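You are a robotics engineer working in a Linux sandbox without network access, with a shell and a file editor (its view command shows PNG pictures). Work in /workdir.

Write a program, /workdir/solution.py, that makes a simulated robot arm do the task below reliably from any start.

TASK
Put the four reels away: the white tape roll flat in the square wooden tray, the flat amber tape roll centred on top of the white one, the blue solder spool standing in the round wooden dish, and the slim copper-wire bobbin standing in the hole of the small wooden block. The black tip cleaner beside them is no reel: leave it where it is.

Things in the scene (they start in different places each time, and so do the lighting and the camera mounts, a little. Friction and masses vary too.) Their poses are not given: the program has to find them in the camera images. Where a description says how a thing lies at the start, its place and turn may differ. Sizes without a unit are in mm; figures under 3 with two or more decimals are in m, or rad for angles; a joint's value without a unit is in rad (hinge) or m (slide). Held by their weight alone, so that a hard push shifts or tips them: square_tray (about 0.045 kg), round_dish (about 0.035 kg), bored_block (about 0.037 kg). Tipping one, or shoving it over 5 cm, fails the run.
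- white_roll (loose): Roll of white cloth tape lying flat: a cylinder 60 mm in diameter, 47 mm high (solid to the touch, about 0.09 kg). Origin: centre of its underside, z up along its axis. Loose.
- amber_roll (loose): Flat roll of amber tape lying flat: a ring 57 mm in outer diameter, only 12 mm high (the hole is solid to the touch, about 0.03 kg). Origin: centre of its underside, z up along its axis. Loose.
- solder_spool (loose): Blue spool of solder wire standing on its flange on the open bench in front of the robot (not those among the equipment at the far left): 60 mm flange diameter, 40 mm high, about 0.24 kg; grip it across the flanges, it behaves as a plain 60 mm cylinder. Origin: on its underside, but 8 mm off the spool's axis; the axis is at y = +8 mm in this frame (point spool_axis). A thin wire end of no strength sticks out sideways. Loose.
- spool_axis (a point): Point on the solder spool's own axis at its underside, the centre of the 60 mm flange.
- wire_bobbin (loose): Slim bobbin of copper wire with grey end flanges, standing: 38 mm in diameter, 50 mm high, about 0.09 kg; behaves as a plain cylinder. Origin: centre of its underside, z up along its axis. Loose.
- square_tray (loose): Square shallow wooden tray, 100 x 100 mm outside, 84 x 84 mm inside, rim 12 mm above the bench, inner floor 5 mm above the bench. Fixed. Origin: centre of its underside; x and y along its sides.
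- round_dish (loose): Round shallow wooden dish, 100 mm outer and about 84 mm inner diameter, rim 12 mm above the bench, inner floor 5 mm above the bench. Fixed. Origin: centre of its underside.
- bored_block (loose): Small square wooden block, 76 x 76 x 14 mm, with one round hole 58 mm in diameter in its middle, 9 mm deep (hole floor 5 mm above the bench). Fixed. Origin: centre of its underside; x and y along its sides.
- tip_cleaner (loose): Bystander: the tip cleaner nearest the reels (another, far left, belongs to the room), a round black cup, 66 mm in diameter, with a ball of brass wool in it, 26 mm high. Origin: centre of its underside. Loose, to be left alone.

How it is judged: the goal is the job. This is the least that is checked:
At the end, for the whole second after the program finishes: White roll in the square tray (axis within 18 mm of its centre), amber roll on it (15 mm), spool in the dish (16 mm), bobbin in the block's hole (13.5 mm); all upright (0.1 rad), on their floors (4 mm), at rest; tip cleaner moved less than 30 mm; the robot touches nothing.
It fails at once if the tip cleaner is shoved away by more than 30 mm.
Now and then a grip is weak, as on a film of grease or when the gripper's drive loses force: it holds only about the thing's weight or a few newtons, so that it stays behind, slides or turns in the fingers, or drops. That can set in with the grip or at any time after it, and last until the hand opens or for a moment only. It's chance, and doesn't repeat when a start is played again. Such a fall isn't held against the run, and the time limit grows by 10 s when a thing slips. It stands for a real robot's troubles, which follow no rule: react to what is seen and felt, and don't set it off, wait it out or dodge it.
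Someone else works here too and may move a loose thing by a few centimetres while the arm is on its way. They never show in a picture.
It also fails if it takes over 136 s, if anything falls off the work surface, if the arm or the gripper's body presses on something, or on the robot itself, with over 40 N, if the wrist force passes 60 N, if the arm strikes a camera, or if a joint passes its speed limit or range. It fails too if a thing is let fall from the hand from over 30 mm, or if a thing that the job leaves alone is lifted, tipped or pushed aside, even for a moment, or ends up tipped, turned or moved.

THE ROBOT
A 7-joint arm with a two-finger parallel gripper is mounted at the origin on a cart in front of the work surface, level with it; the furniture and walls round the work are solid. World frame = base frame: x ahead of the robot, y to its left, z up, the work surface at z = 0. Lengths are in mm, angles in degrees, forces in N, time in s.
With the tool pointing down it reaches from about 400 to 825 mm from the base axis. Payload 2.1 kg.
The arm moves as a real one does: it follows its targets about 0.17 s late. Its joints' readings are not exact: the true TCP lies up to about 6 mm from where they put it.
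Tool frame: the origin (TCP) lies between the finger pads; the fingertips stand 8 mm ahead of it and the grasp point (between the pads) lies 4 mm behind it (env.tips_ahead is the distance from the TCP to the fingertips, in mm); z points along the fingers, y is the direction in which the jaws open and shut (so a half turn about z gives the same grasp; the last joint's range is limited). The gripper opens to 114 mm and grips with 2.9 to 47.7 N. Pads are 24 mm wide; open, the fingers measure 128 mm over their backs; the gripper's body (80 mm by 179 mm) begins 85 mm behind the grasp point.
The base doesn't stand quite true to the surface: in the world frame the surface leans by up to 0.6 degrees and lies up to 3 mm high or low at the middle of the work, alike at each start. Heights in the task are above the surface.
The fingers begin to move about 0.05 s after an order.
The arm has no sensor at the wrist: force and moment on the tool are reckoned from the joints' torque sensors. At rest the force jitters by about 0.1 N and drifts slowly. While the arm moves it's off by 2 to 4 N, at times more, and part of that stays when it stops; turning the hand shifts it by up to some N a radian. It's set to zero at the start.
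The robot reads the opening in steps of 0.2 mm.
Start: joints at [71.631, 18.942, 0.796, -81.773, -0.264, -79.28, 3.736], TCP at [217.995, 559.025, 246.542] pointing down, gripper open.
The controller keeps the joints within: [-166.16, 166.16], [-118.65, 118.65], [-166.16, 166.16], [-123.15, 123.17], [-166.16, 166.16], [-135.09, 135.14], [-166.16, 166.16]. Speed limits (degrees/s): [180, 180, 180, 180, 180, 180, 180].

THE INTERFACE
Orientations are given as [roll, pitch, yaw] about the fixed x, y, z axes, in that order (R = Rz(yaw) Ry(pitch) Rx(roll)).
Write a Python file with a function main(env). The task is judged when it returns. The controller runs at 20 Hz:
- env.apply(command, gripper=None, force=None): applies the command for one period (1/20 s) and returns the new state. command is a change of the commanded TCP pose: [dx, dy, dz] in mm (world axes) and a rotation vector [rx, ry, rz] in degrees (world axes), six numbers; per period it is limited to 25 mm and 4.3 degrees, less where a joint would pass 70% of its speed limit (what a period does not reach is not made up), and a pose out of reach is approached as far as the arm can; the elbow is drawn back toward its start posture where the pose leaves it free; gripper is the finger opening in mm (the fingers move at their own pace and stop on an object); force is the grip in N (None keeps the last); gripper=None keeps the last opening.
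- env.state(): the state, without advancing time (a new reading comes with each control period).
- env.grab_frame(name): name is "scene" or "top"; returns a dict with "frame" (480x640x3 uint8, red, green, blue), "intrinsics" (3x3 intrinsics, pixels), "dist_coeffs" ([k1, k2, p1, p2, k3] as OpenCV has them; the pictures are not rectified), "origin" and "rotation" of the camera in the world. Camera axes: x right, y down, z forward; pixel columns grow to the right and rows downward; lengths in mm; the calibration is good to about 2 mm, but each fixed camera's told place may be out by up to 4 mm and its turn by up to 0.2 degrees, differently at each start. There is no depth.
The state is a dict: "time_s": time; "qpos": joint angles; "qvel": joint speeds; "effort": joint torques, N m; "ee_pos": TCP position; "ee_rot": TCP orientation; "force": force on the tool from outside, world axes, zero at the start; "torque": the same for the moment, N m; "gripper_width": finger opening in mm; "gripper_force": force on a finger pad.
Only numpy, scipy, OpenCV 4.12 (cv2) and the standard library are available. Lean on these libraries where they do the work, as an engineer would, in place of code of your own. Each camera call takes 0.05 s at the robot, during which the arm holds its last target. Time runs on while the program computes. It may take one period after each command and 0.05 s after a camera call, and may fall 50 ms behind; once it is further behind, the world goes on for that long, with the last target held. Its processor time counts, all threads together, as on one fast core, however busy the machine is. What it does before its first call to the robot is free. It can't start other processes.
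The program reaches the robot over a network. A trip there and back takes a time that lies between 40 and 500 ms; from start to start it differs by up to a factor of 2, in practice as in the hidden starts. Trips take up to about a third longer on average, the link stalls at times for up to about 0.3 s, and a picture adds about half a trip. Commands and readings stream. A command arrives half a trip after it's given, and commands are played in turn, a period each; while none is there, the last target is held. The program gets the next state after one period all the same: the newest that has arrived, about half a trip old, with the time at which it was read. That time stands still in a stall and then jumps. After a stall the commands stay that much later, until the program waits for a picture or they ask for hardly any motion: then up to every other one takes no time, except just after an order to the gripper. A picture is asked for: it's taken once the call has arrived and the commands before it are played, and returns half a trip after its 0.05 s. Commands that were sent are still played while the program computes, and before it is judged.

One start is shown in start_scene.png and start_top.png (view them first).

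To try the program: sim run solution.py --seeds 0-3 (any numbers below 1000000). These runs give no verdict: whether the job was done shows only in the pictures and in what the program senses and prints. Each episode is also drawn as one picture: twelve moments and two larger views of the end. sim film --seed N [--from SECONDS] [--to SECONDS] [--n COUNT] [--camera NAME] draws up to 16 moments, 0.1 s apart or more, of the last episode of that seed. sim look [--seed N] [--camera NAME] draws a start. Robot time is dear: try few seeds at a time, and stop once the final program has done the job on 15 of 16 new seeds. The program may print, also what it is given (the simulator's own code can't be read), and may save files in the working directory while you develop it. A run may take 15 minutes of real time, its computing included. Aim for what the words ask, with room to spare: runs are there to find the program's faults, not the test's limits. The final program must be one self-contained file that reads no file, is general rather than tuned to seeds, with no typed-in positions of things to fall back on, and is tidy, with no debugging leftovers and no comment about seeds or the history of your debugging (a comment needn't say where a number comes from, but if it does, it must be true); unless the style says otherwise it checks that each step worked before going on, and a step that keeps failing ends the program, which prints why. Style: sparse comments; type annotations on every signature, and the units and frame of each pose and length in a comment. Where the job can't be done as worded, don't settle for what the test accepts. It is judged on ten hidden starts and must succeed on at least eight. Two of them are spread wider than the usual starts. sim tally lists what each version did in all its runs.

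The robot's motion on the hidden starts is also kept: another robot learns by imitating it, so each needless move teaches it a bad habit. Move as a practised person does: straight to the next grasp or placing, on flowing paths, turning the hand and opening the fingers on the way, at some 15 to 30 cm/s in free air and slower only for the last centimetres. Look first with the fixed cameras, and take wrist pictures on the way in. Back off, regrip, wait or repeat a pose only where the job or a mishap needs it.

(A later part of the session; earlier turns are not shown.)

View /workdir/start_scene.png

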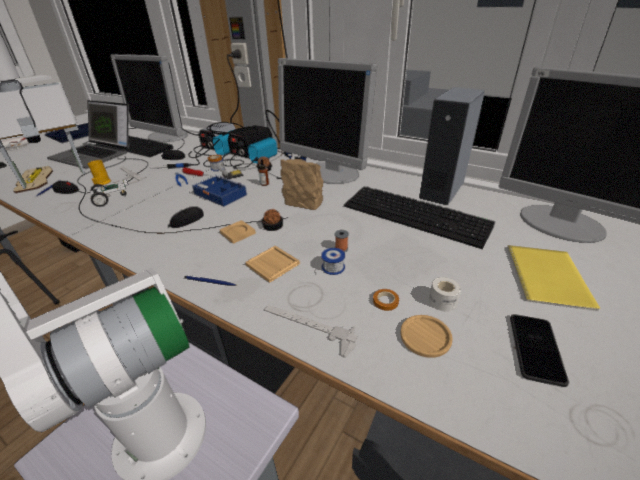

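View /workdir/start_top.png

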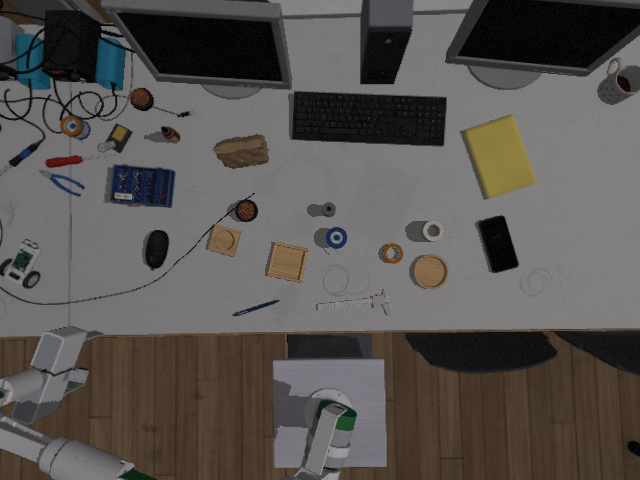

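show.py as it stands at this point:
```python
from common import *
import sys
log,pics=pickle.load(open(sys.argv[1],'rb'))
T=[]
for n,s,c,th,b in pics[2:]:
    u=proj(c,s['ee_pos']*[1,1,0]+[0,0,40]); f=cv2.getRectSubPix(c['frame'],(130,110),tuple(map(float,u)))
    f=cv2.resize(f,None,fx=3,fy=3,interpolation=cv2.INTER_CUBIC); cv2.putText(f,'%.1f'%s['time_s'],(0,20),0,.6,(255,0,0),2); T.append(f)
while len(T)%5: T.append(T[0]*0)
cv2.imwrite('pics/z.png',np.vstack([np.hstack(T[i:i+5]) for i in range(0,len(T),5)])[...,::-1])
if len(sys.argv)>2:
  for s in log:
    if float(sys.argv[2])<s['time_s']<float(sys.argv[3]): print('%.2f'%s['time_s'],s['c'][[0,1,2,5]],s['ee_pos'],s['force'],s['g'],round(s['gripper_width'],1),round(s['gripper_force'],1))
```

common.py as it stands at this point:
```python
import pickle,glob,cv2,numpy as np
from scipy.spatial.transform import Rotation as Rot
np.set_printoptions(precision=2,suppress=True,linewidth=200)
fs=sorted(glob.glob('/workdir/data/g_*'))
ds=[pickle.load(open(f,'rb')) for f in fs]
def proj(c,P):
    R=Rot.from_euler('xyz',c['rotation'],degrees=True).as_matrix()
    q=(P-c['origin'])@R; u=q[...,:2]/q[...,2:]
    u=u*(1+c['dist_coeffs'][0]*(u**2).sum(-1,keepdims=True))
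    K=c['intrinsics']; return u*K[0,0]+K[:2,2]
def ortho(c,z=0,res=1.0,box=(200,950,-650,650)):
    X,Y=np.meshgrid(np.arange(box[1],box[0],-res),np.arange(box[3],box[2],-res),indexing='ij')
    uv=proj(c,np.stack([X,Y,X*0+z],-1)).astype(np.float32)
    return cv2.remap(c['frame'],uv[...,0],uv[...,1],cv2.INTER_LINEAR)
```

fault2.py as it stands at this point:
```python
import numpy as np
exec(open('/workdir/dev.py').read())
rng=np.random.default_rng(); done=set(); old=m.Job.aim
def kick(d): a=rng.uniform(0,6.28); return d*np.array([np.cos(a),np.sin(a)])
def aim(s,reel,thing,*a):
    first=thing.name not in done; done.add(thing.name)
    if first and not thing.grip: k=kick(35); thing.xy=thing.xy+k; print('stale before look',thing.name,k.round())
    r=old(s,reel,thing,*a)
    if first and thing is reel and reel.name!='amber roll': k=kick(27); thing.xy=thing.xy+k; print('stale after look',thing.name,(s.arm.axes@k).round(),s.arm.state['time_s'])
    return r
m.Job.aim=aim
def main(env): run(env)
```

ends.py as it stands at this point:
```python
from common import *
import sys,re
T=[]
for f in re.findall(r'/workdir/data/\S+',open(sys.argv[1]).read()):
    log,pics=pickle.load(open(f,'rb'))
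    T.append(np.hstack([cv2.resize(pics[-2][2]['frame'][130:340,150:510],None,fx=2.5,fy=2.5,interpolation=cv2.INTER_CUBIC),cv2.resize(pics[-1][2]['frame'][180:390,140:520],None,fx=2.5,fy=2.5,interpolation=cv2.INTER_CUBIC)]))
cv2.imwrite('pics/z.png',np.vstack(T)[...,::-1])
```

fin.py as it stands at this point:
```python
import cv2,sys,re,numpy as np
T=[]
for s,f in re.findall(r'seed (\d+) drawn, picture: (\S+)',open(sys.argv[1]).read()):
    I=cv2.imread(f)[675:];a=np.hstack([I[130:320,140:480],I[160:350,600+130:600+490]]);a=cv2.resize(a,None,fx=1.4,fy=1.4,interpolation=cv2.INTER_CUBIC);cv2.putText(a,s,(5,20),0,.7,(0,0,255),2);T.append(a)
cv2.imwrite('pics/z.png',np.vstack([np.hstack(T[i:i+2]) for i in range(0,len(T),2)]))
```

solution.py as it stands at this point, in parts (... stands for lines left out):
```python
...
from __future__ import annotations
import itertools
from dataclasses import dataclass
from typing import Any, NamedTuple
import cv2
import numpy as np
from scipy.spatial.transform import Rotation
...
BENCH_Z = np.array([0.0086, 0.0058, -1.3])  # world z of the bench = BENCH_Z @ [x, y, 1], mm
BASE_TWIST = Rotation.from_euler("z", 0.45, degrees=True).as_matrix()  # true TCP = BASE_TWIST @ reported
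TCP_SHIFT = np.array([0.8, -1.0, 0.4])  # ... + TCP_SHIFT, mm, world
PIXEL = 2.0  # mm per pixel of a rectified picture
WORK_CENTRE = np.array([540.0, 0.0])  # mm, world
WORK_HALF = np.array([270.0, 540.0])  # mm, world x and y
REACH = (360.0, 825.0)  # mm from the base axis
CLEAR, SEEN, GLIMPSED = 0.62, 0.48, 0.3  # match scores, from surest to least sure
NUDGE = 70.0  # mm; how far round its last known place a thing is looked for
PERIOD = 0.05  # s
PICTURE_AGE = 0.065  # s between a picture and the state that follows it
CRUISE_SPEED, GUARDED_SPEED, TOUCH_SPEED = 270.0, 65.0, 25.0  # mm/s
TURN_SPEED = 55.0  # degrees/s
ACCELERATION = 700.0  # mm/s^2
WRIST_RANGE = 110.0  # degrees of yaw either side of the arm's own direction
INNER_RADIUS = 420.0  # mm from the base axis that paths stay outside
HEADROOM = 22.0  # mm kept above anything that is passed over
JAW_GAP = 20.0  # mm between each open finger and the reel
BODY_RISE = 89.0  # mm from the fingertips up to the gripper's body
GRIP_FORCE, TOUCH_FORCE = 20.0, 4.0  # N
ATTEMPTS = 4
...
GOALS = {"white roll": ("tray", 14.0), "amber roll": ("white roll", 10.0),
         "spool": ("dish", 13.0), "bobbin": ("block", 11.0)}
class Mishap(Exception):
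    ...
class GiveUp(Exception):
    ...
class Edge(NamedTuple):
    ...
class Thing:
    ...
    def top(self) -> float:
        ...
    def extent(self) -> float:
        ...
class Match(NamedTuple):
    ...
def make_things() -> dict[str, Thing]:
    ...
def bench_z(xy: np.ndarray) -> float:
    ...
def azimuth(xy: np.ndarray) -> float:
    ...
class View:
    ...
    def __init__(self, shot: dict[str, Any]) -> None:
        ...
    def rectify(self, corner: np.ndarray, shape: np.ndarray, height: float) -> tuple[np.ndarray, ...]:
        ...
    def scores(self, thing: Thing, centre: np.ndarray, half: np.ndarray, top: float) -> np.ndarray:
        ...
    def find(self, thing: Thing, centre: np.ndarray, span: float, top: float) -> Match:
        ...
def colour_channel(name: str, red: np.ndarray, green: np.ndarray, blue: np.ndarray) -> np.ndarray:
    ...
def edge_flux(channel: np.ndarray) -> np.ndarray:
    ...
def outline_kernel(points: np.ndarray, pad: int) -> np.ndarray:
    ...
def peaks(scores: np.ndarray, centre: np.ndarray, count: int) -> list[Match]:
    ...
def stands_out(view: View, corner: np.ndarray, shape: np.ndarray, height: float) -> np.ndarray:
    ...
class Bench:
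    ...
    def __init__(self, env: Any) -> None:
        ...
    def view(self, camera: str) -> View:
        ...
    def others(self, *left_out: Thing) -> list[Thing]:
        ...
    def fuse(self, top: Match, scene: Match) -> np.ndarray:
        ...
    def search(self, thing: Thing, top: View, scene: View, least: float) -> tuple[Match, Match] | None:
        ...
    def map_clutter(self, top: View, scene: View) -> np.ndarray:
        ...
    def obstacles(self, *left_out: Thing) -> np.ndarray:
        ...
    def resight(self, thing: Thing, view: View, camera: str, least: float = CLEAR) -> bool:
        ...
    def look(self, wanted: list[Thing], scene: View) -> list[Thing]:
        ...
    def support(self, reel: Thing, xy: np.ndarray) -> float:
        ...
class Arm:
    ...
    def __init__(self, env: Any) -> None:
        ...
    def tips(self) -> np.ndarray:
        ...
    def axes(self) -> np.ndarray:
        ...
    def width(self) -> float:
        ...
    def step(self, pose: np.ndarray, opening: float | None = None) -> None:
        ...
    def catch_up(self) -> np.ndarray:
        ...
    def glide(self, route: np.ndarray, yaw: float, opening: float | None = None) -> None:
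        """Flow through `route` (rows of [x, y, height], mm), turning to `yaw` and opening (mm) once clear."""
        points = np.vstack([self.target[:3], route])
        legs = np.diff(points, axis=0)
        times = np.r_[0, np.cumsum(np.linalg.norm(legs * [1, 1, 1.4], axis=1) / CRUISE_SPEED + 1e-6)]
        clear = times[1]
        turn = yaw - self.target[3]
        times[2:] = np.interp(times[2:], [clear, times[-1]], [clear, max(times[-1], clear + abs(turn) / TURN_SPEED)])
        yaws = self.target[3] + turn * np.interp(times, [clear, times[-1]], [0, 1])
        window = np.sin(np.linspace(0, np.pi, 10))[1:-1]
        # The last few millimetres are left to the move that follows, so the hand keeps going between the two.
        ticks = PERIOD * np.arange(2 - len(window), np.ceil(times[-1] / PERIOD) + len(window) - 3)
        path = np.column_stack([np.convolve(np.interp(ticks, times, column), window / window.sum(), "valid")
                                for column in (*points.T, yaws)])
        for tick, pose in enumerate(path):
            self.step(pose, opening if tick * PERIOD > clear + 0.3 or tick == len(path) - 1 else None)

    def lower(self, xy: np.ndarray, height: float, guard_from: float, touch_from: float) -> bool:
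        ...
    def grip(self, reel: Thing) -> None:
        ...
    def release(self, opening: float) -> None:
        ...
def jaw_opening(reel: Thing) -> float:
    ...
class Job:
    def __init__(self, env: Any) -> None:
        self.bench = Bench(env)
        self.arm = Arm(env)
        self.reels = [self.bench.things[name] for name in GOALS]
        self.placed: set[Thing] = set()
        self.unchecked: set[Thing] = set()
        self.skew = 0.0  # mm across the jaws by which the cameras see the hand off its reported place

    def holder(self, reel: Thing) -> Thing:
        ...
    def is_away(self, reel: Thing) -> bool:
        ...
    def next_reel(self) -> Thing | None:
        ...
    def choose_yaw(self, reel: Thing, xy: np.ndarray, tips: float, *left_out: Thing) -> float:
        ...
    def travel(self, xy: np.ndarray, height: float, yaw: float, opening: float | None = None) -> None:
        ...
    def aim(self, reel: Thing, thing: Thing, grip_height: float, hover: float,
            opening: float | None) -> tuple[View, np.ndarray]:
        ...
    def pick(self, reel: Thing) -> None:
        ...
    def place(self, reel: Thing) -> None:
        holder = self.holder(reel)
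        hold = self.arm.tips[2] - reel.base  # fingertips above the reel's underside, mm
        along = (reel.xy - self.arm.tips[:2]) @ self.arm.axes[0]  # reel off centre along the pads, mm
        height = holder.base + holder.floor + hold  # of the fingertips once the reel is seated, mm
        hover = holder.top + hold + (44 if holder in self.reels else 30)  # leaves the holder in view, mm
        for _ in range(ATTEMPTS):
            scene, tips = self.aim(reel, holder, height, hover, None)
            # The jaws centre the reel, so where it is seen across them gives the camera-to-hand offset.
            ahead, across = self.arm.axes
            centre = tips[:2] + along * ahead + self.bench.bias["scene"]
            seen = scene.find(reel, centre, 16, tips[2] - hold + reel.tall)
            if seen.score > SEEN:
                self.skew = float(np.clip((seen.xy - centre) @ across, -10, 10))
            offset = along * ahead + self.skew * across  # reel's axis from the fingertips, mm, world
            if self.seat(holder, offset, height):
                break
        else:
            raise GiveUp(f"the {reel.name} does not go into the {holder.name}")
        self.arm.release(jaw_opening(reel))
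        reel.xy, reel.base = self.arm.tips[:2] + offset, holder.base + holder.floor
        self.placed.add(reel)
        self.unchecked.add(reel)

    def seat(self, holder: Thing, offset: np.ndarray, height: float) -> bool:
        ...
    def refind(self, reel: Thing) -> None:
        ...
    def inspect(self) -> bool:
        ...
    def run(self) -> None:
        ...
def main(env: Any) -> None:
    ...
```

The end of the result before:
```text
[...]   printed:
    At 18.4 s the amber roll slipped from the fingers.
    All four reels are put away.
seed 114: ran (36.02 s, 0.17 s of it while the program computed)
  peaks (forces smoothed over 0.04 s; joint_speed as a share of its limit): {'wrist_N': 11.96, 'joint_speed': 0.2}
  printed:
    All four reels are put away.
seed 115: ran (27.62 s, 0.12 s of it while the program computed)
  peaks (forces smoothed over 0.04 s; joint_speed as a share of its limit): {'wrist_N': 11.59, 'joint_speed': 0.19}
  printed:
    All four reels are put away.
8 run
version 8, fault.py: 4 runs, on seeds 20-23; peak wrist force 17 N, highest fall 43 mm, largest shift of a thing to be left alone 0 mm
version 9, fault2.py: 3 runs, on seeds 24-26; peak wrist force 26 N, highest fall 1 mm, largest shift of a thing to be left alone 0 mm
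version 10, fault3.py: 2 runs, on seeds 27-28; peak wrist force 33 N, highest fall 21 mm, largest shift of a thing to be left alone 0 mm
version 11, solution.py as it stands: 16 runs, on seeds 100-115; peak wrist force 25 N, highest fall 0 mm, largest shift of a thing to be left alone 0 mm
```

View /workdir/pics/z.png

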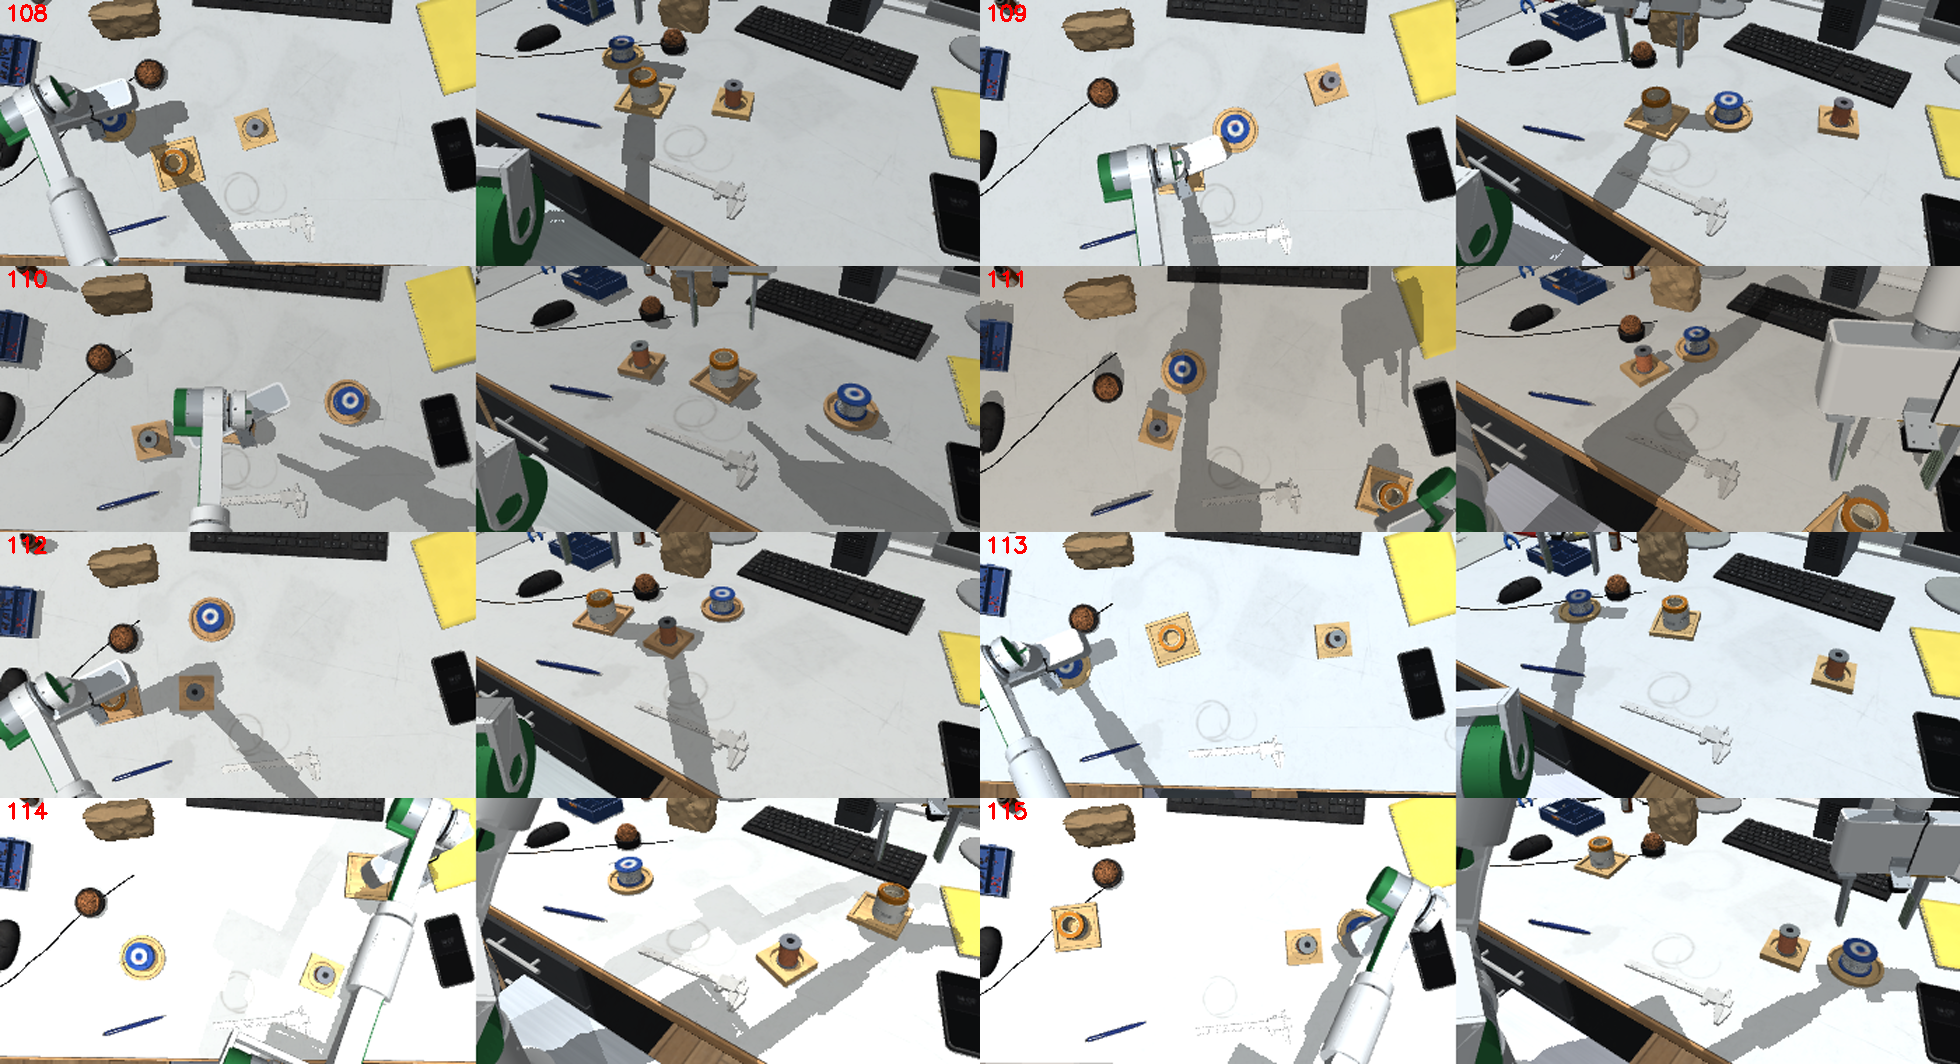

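```bash
cd /workdir; python3 - <<'E'
import cv2,numpy as np,glob
a=cv2.imread(glob.glob('pics/film_*_114.png')[0])[675:];b=cv2.imread(glob.glob('pics/film_*_111.png')[0])[675:]
r=lambda I:cv2.resize(I,None,fx=5,fy=5,interpolation=cv2.INTER_CUBIC)
cv2.imwrite('pics/z.png',np.hstack([r(a[140:240,360:460]),r(a[190:290,970:1070]),r(b[250:350,380:480]),r(b[300:400,975:1075])]))
E
sim film --seed 114 --from 5 --to 35 --n 16 --camera top
```

View /workdir/pics/z.png

```text
picture: /workdir/pics/part_1_114.png
```

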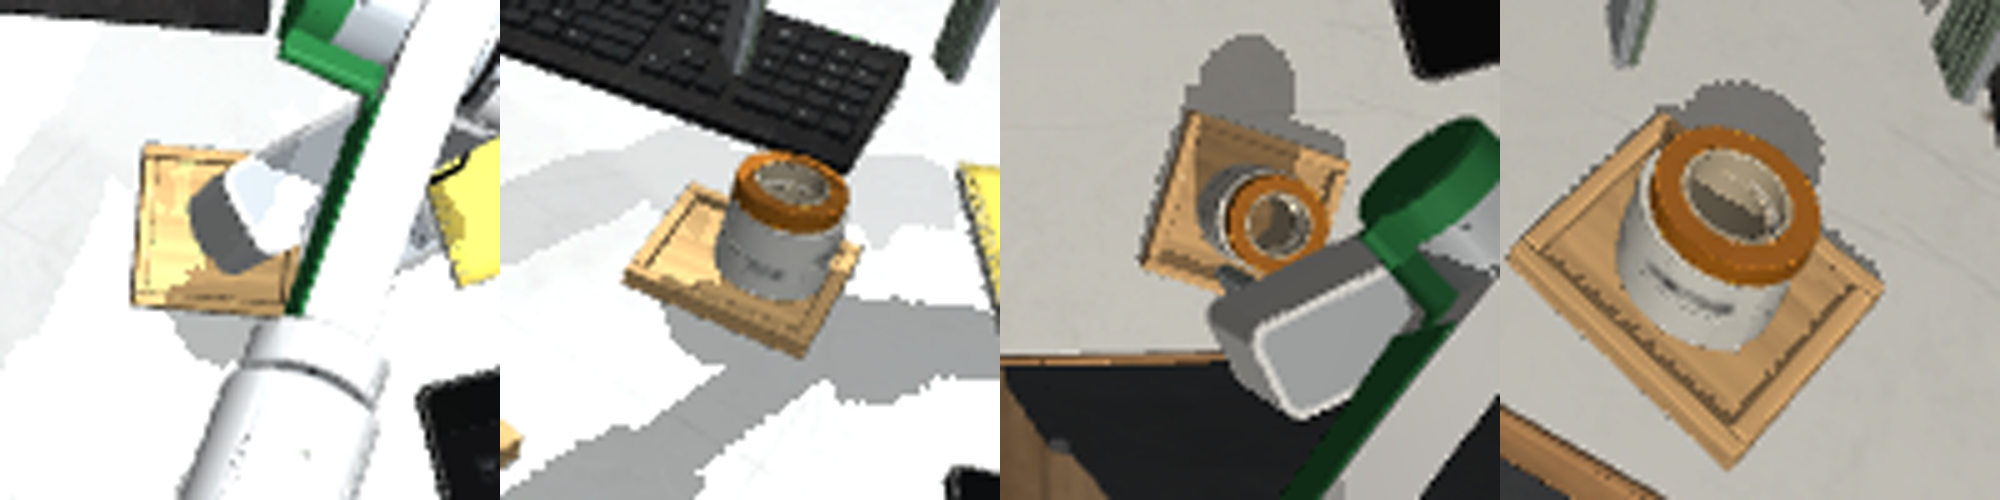

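```bash
cd /workdir; cat > dev2.py <<'E'
import numpy as np
exec(open('/workdir/dev.py').read())
of=m.View.find; os_=m.Job.seat; orr=m.Bench.resight
def find(s,t,c,span,top):
    r=of(s,t,c,span,top)
    if span==16: print('inhand',t.name,round(r.score,2),(r.xy-c).round(1))
    return r
def seat(s,h,o,ht):
    r=os_(s,h,o,ht); print('seat',h.name,'skew %.1f yaw %.0f'%(s.skew,s.arm.target[3]),o.round(1),'dz %.1f'%(s.arm.tips[2]-ht),s.arm.state['time_s']); return r
def res(s,t,*a):
    x=t.xy; r=orr(s,t,*a)
    if not r or x is not t.xy: print('  resight',t.name,a[1],r,(t.xy-x).round(1))
    return r
m.View.find=find; m.Job.seat=seat; m.Bench.resight=res
def main(env): run(env)
E
sim run dev2.py --seeds 114 | tee r4.log; python3 show.py $(grep -o '/workdir/data/\S*' r4.log)
```

View /workdir/pics/z.png

```text
seed 114: ran (30.95 s, 0.18 s of it while the program computed)
  peaks (forces smoothed over 0.04 s; joint_speed as a share of its limit): {'wrist_N': 15.23, 'joint_speed': 0.2}
  printed:
    inhand bobbin 0.71 [-2.4  3.9]
    seat block skew 4.5 yaw 43 [-2.6  3.7] dz -0.2 7.7667
    inhand white roll 0.93 [-4.   0.7]
    seat tray skew 2.7 yaw 32 [-1.4  2.3] dz -0.3 13.3417
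    inhand spool 1.0 [1.8 5.5]
    seat dish skew 3.5 yaw 35 [-1.7  3. ] dz 0.0 20.175
      resight white roll scene True [-3.9 -1.1]
    inhand amber roll 0.89 [-1.6 -2.5]
    seat white roll skew -1.4 yaw 28 [ 1.7 -0.7] dz -1.2 28.1667
      resight amber roll scene True [-4.6 -2.4]
    All four reels are put away.
    /workdir/data/r_1799216985492352902.pkl
seed 114 drawn, picture: /workdir/pics/film_67_114.png
1 run
```

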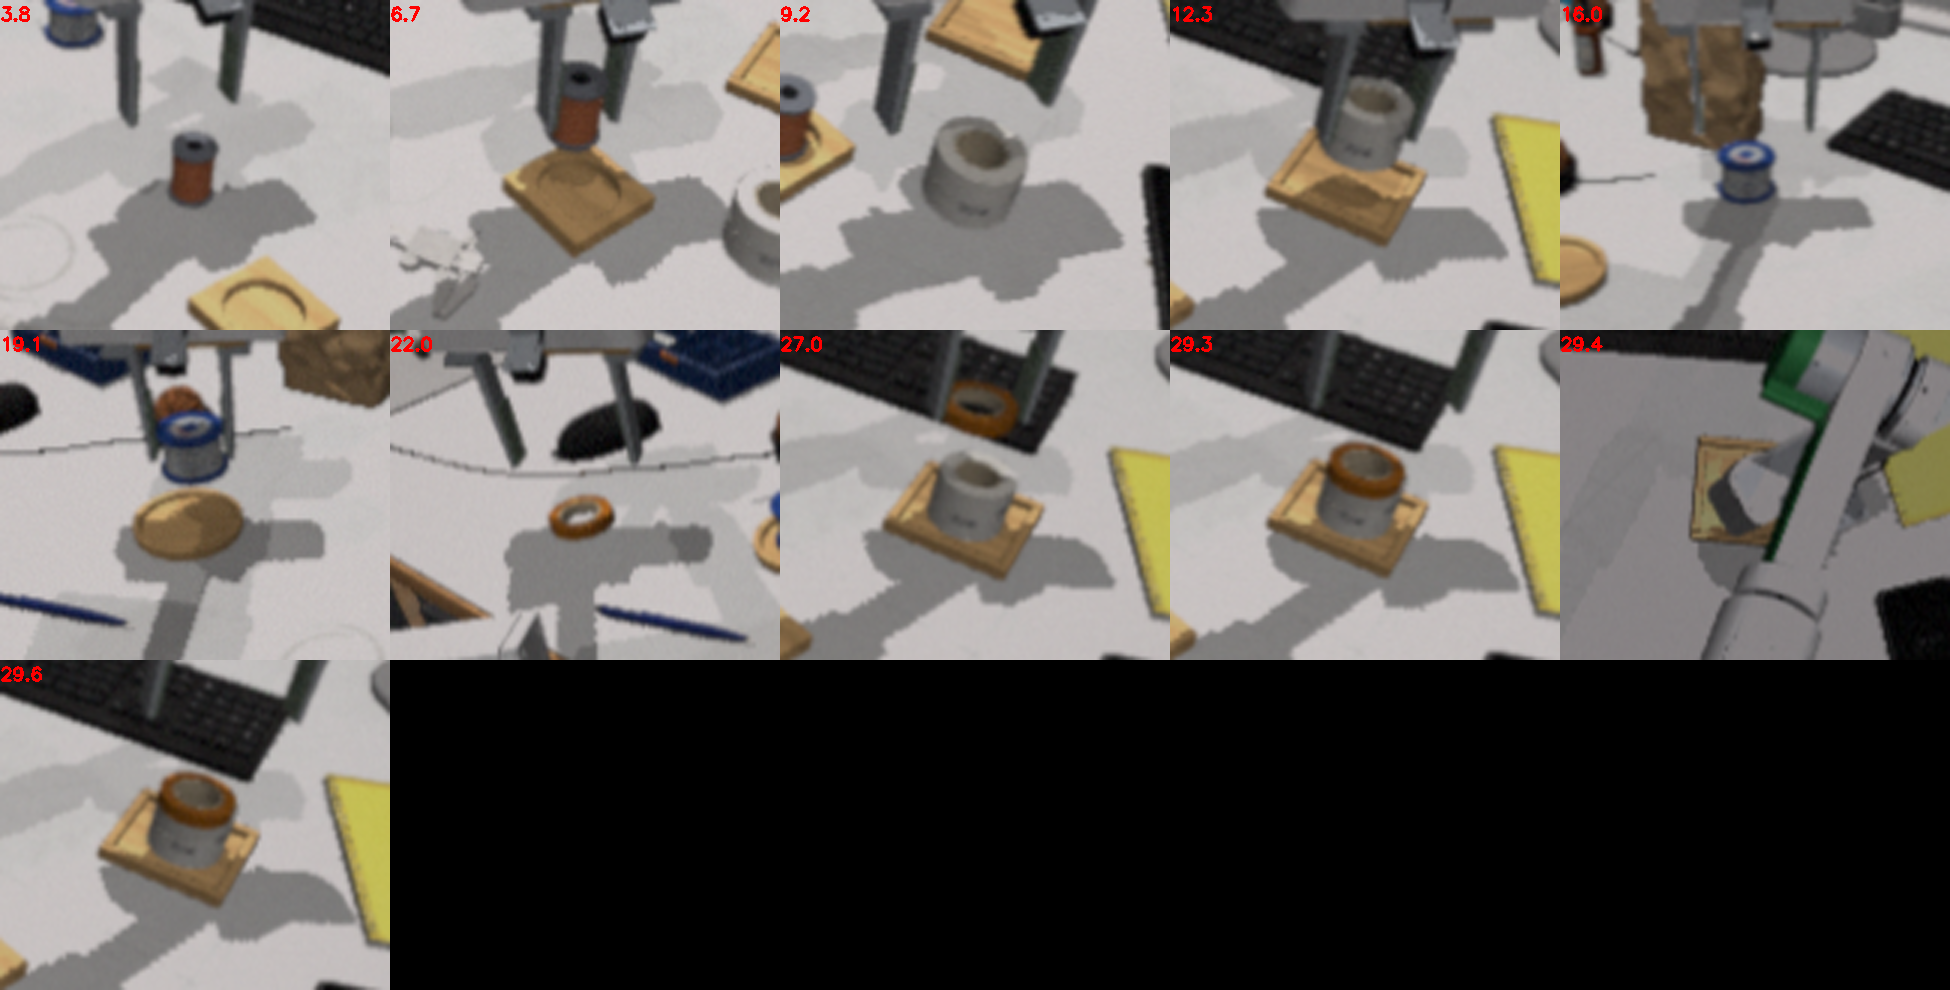

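View /workdir/pics/part_1_114.png

```bash
cd /workdir; ls pics/film_*_114.png; python3 - <<'E'
from common import *
import re
log,pics=pickle.load(open(re.search(r'/workdir/data/\S+',open('r4.log').read()).group(),'rb'))
for n,s,c,th,b in pics[2:10]:
    L=[l for l in log if l['time_s']<s['time_s']]; p=L[-1]; print(round(s['time_s']-p['time_s'],2), s['ee_pos']-p['ee_pos'])
t=np.array([l['time_s'] for l in log]);print(np.sort(np.diff(t))[-15:],np.sum(np.diff(t)==0))
E
```

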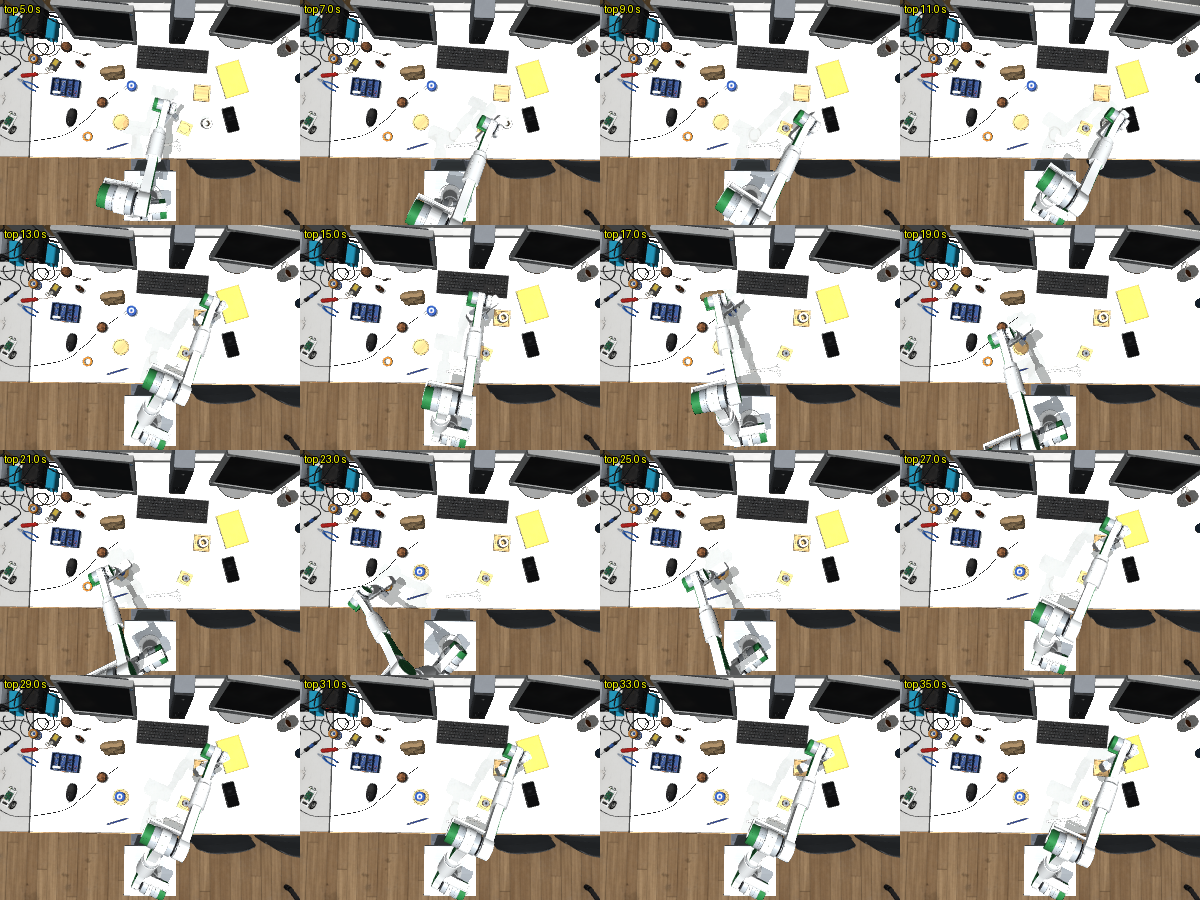

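```text
pics/film_66_114.png
pics/film_67_114.png
0.17 [  8.09 -21.04 -11.21]
0.17 [-14.55 -13.55  -6.38]
0.17 [  3.69 -25.7   -5.06]
0.17 [22.    3.36 -6.78]
0.17 [ 1.58 23.9  -7.25]
0.17 [-24.92   7.21  -7.04]
0.17 [-11.36  23.14  -6.53]
0.18 [  7.08 -23.67  -6.05]
[0.06 0.06 0.06 0.06 0.06 0.06 0.06 0.22 0.22 0.22 0.22 0.22 0.22 0.22 0.23] 0
```

```bash
cd /workdir; python3 - <<'E'
s=open('solution.py').read()
def rep(a,b):
    global s
    assert s.count(a)==1,a
    s=s.replace(a,b)
rep('''        # The last few millimetres are left to the move that follows, so the hand keeps going between the two.
        ticks = PERIOD * np.arange(2 - len(window), np.ceil(times[-1] / PERIOD) + len(window) - 3)
''','''        # An empty hand runs on into the next move; a full one steadies first, as its reel is measured next.
        tail = len(window) - (0 if self.held else 3)
        ticks = PERIOD * np.arange(2 - len(window), np.ceil(times[-1] / PERIOD) + tail)
''')
rep('''        self.skew = 0.0  # mm across the jaws by which the cameras see the hand off its reported place
''','''        # Rows of [level direction (world), mm by which the hand is seen off its reported place along it].
        self.sightings = [[0.7, 0.0, 0.0], [0.0, 0.7, 0.0]]  # to begin with, a weak belief in no offset
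''')
rep('''                self.skew = float(np.clip((seen.xy - centre) @ across, -10, 10))
            offset = along * ahead + self.skew * across  #''','''                self.sightings.append([*across, np.clip((seen.xy - centre) @ across, -8, 8)])
            rows = np.array(self.sightings)
            skew = np.linalg.lstsq(rows[:, :2], rows[:, 2], rcond=None)[0]  # mm, world
            offset = along * ahead + (skew @ across) * across  #''')
open('solution.py','w').write(s)
E
awk 'length>120' solution.py
sed -i "s/'skew %.1f yaw %.0f'%(s.skew,s.arm.target\[3\])/'meas %.1f yaw %.0f'%(s.sightings[-1][2],s.arm.target[3])/" dev2.py; sim run dev2.py --seeds 114,102,105 2>&1| tee r5.log
```

```text
seed 114: ran (31.37 s, 0.2 s of it while the program computed)
  peaks (forces smoothed over 0.04 s; joint_speed as a share of its limit): {'wrist_N': 15.6, 'joint_speed': 0.2}
  printed:
    inhand bobbin 0.69 [-2.9  2.7]
    seat block meas 3.9 yaw 43 [-1.3  2.4] dz -0.2 7.8833
    inhand white roll 0.94 [-4.3  0.5]
    seat tray meas 2.7 yaw 31 [-1.3  2.2] dz -0.3 13.5583
      resight white roll scene True [-3.9 -0.8]
    inhand spool 1.0 [-0.   5.5]
    seat dish meas 4.5 yaw 35 [-1.6  2.8] dz 0.0 20.5083
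    inhand amber roll 0.88 [-2.8 -2.3]
    seat white roll meas -0.7 yaw 28 [-0.   2.5] dz -1.1 28.5833
      resight amber roll scene True [-5.3 -1.8]
    All four reels are put away.
    /workdir/data/r_1799217062548284378.pkl
seed 102: ran (32.02 s, 0.22 s of it while the program computed)
  peaks (forces smoothed over 0.04 s; joint_speed as a share of its limit): {'wrist_N': 14.33, 'joint_speed': 0.37}; upsets: ['white_roll was moved 26 mm at 5.7 s']
  printed:
      resight white roll scene True [-25.    7.8]
    inhand spool 0.9 [ 1.1 -6. ]
    seat dish meas -4.1 yaw 58 [3.2 0. ] dz -0.5 7.6667
    inhand white roll 0.89 [-1.3 -2.5]
    seat tray meas -0.0 yaw 63 [ 1.5 -0.7] dz -0.0 13.675
    inhand amber roll 0.89 [2.3 1.2]
    seat white roll meas -0.4 yaw 37 [ 0.8 -0.8] dz -0.5 20.925
    inhand bobbin 0.72 [0.6 1.6]
    seat block meas 1.1 yaw 29 [ 0.3 -0.2] dz -0.1 29.225
    All four reels are put away.
    /workdir/data/r_1799217060764689218.pkl
seed 105: ran (30.56 s, 0.23 s of it while the program computed)
  peaks (forces smoothed over 0.04 s; joint_speed as a share of its limit): {'wrist_N': 11.11, 'joint_speed': 0.3}; upsets: ['white_roll was moved 29 mm at 2.2 s']
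  printed:
      resight white roll scene True [21.7 20.3]
    inhand white roll 0.89 [-0.5  2.6]
    seat tray meas 2.6 yaw 8 [-1.2  1.6] dz -0.5 8.925
    inhand amber roll 0.87 [ 6.3 10.1]
    seat white roll meas 8.0 yaw -8 [0.9 4.4] dz -1.1 15.9333
    inhand spool 0.86 [-2.   5.6]
    seat dish meas 5.8 yaw 6 [-0.4  4.6] dz -0.1 21.8333
    inhand bobbin 0.75 [-4.2  4.8]
    seat block meas 6.1 yaw 27 [-1.4  4.4] dz -2.0 27.8667
    All four reels are put away.
    /workdir/data/r_1799217080281334849.pkl
seed 102 drawn, picture: /workdir/pics/film_70_102.png
seed 105 drawn, picture: /workdir/pics/film_70_105.png
seed 114 drawn, picture: /workdir/pics/film_70_114.png
3 run
```

```bash
cd /workdir; sed -i 's/I\[130:320,140:480\],I\[160:350,600+130:600+490\]/I[130:345,130:480],I[160:375,600+130:600+480]/' fin.py; sim run solution.py --seeds 200-207 > fin3.log; grep -v drawn fin3.log; python3 fin.py fin3.log; cp pics/z.png pics/za.png; sim run solution.py --seeds 208-215 > fin4.log; grep -v drawn fin4.log; python3 fin.py fin4.log; sim tally | tail -1
```

View /workdir/pics/za.png

View /workdir/pics/z.png

```text
seed 200: ran (29.58 s, 0.13 s of it while the program computed)
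  peaks (forces smoothed over 0.04 s; joint_speed as a share of its limit): {'wrist_N': 13.66, 'joint_speed': 0.21}
  printed:
    All four reels are put away.
seed 201: ran (30.75 s, 0.17 s of it while the program computed)
  peaks (forces smoothed over 0.04 s; joint_speed as a share of its limit): {'wrist_N': 13.96, 'joint_speed': 0.38}
  printed:
    All four reels are put away.
seed 202: ran (28.95 s, 0.17 s of it while the program computed)
  peaks (forces smoothed over 0.04 s; joint_speed as a share of its limit): {'wrist_N': 14.47, 'joint_speed': 0.24}
  printed:
    All four reels are put away.
seed 203: ran (27.82 s, 0.13 s of it while the program computed)
  peaks (forces smoothed over 0.04 s; joint_speed as a share of its limit): {'wrist_N': 9.26, 'joint_speed': 0.28}; upsets: ['white_roll was moved 23 mm at 2.7 s']
  printed:
    All four reels are put away.
seed 204: ran (30.08 s, 0.17 s of it while the program computed)
  peaks (forces smoothed over 0.04 s; joint_speed as a share of its limit): {'wrist_N': 10.98, 'joint_speed': 0.22}
  printed:
    All four reels are put away.
seed 205: ran (28.38 s, 0.18 s of it while the program computed)
  peaks (forces smoothed over 0.04 s; joint_speed as a share of its limit): {'wrist_N': 20.48, 'joint_speed': 0.36}; upsets: ['white_roll was moved 21 mm at 2.1 s']
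  printed:
    All four reels are put away.
seed 206: ran (33.14 s, 0.14 s of it while the program computed)
  peaks (forces smoothed over 0.04 s; joint_speed as a share of its limit): {'wrist_N': 16.34, 'joint_speed': 0.21}; upsets: ['white_roll was moved 22 mm at 2.6 s']
  printed:
    All four reels are put away.
seed 207: ran (29.45 s, 0.15 s of it while the program computed)
  peaks (forces smoothed over 0.04 s; joint_speed as a share of its limit): {'wrist_N': 17.4, 'joint_speed': 0.21}; upsets: ['white_roll was moved 16 mm at 5.7 s']
  printed:
    All four reels are put away.
8 run
seed 208: ran (27.29 s, 0.15 s of it while the program computed)
  peaks (forces smoothed over 0.04 s; joint_speed as a share of its limit): {'wrist_N': 15.27, 'joint_speed': 0.23}
  printed:
    All four reels are put away.
seed 209: ran (31.97 s, 0.15 s of it while the program computed)
  peaks (forces smoothed over 0.04 s; joint_speed as a share of its limit): {'wrist_N': 10.14, 'joint_speed': 0.22}
  printed:
    At 4.6 s the bobbin slipped from the fingers.
    All four reels are put away.
seed 210: ran (32.02 s, 0.17 s of it while the program computed)
  peaks (forces smoothed over 0.04 s; joint_speed as a share of its limit): {'wrist_N': 13.46, 'joint_speed': 0.24}; upsets: ['white_roll was moved 23 mm at 5.4 s']
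  printed:
    All four reels are put away.
seed 211: ran (28.73 s, 0.16 s of it while the program computed)
  peaks (forces smoothed over 0.04 s; joint_speed as a share of its limit): {'wrist_N': 11.57, 'joint_speed': 0.25}; upsets: ['white_roll was moved 22 mm at 2.4 s']
  printed:
    All four reels are put away.
seed 212: ran (30.72 s, 0.17 s of it while the program computed)
  peaks (forces smoothed over 0.04 s; joint_speed as a share of its limit): {'wrist_N': 10.36, 'joint_speed': 0.24}
  printed:
    At 10.8 s the amber roll slipped from the fingers.
    All four reels are put away.
seed 213: ran (27.9 s, 0.12 s of it while the program computed)
  peaks (forces smoothed over 0.04 s; joint_speed as a share of its limit): {'wrist_N': 9.6, 'joint_speed': 0.23}
  printed:
    All four reels are put away.
seed 214: ran (30.46 s, 0.2 s of it while the program computed)
  peaks (forces smoothed over 0.04 s; joint_speed as a share of its limit): {'wrist_N': 12.85, 'joint_speed': 0.22}; upsets: ['white_roll was moved 24 mm at 3.1 s']
  printed:
    All four reels are put away.
seed 215: ran (30.09 s, 0.16 s of it while the program computed)
  peaks (forces smoothed over 0.04 s; joint_speed as a share of its limit): {'wrist_N': 11.86, 'joint_speed': 0.22}; upsets: ['white_roll was moved 25 mm at 2.3 s']
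  printed:
    All four reels are put away.
8 run
version 14, solution.py as it stands: 16 runs, on seeds 200-215; peak wrist force 20 N, highest fall 0 mm, largest shift of a thing to be left alone 0 mm
```

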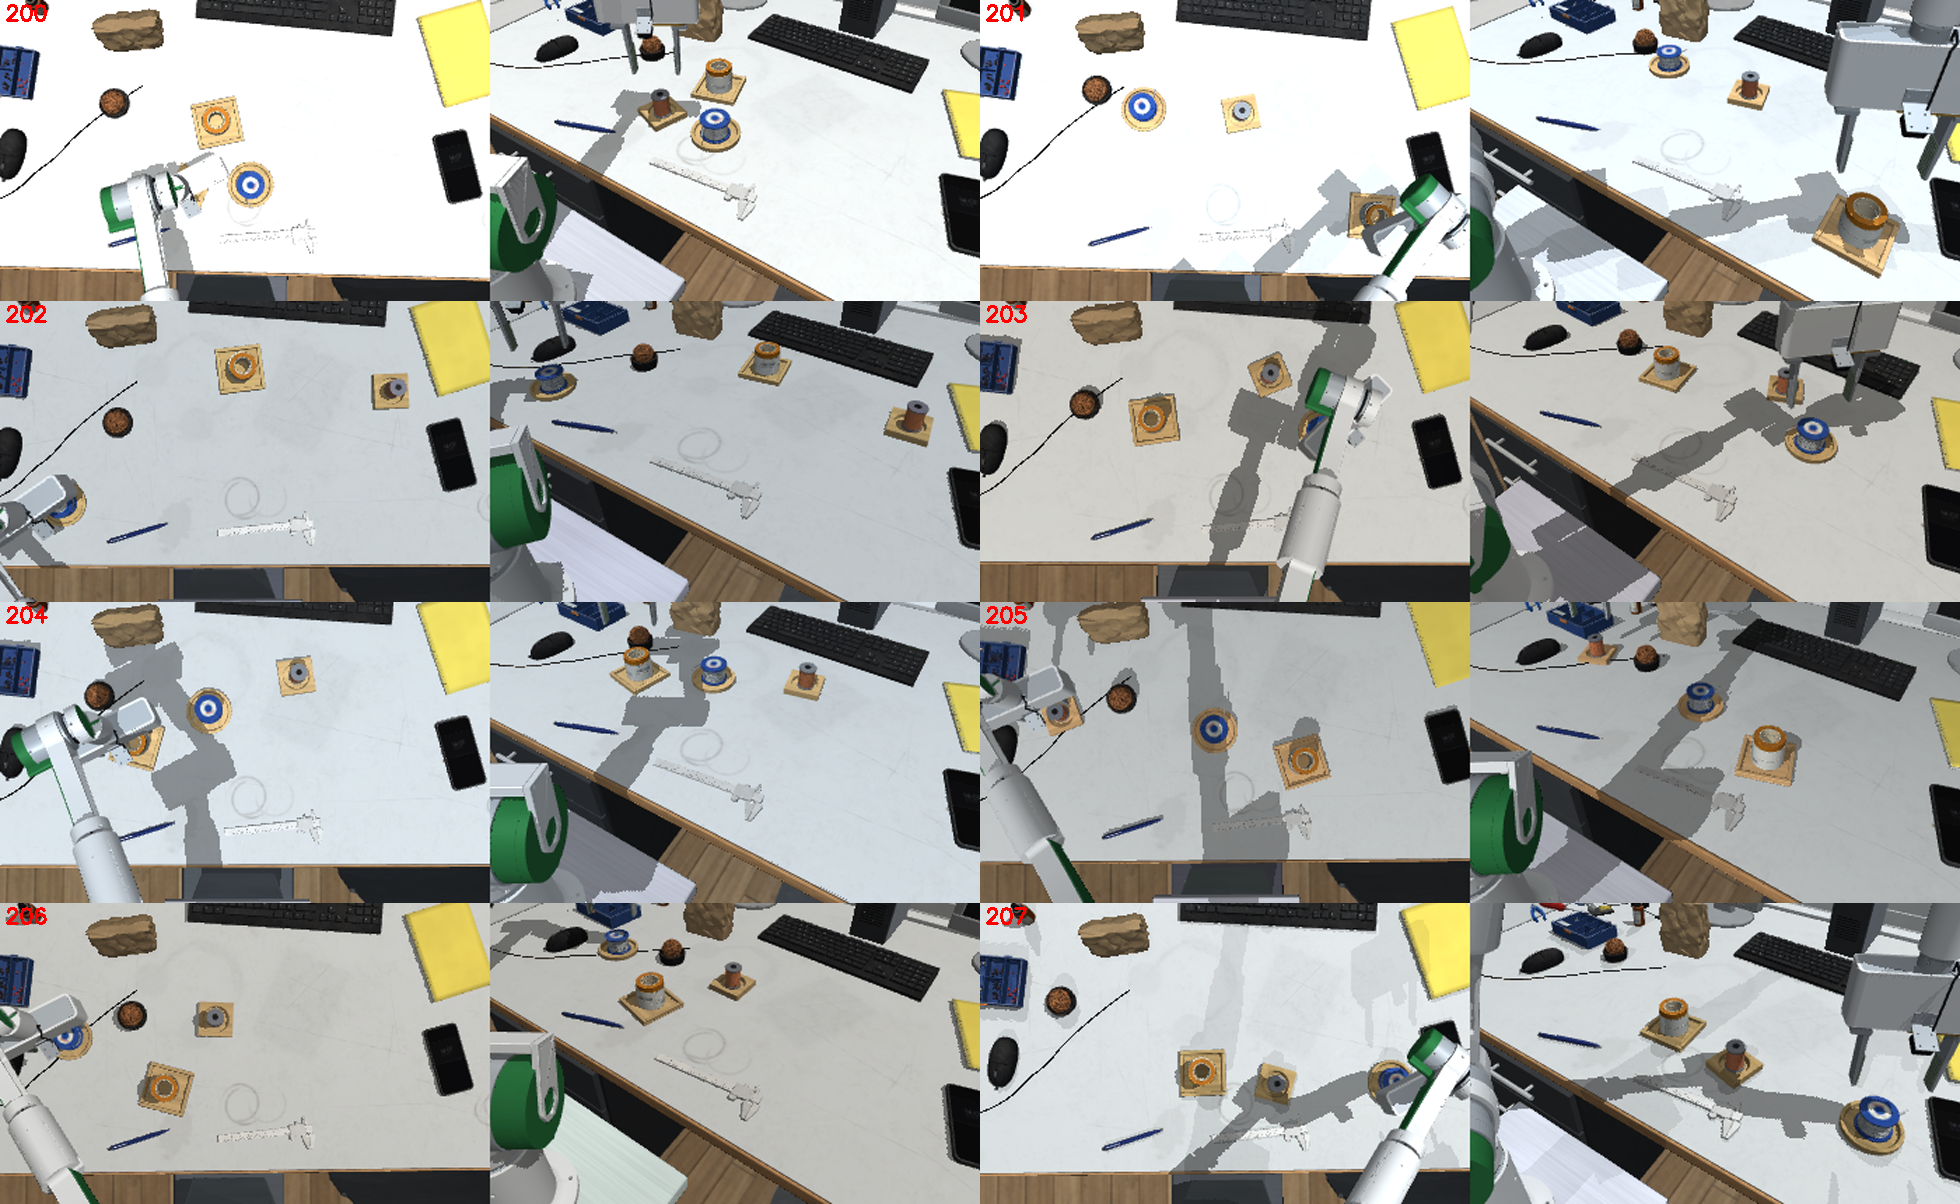

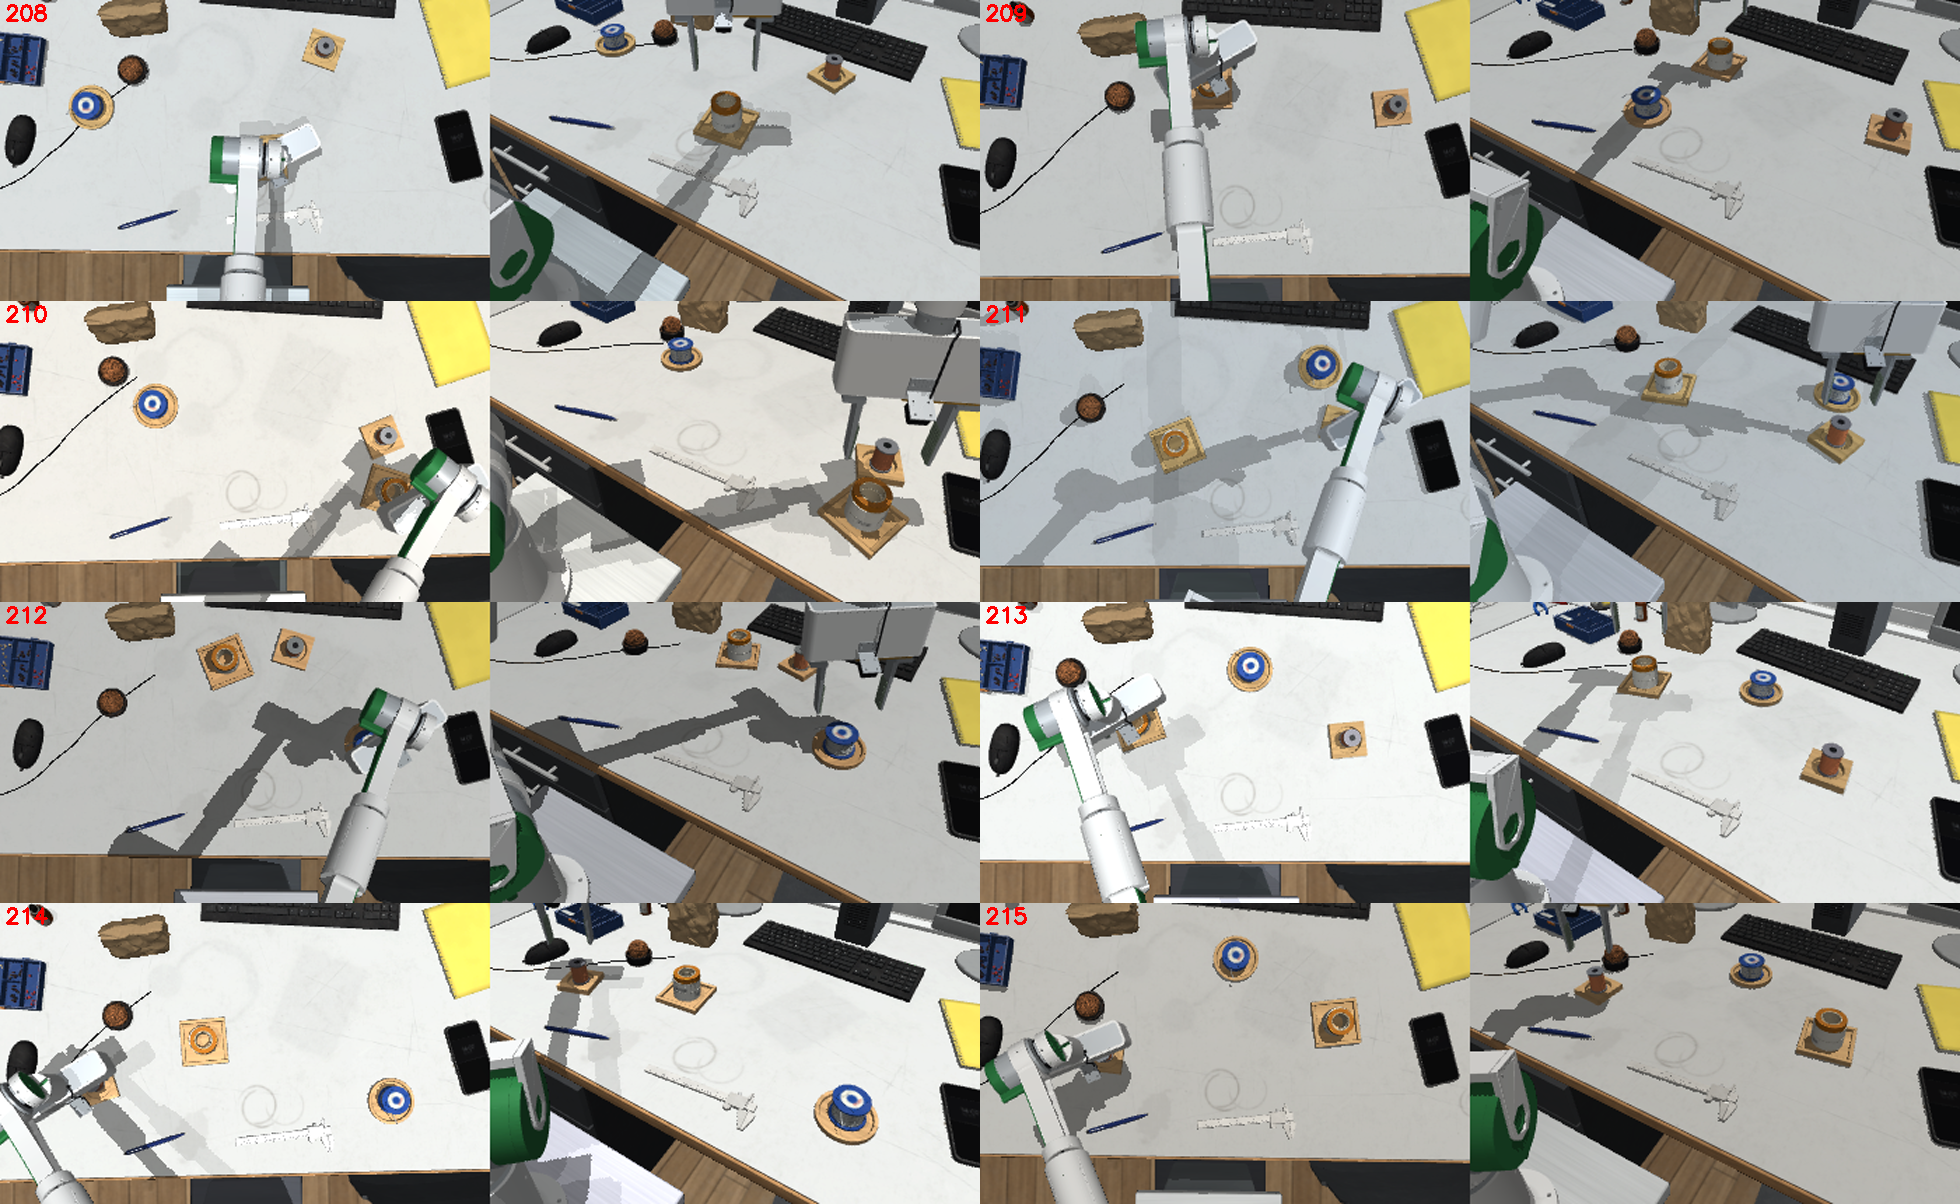

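```bash
cd /workdir; grep -n -i "dbg\|seed\|open(\|lambda\|print(" solution.py; wc -l solution.py; sim tally | tail -1
```

```text
620:                print(f"At {self.arm.state['time_s']:.1f} s {mishap}.")
623:        print("All four reels are put away.")
630:        print(f"Stopped: {reason}.")
630 solution.py
version 14, solution.py as it stands: 16 runs, on seeds 200-215; peak wrist force 20 N, highest fall 0 mm, largest shift of a thing to be left alone 0 mm
```

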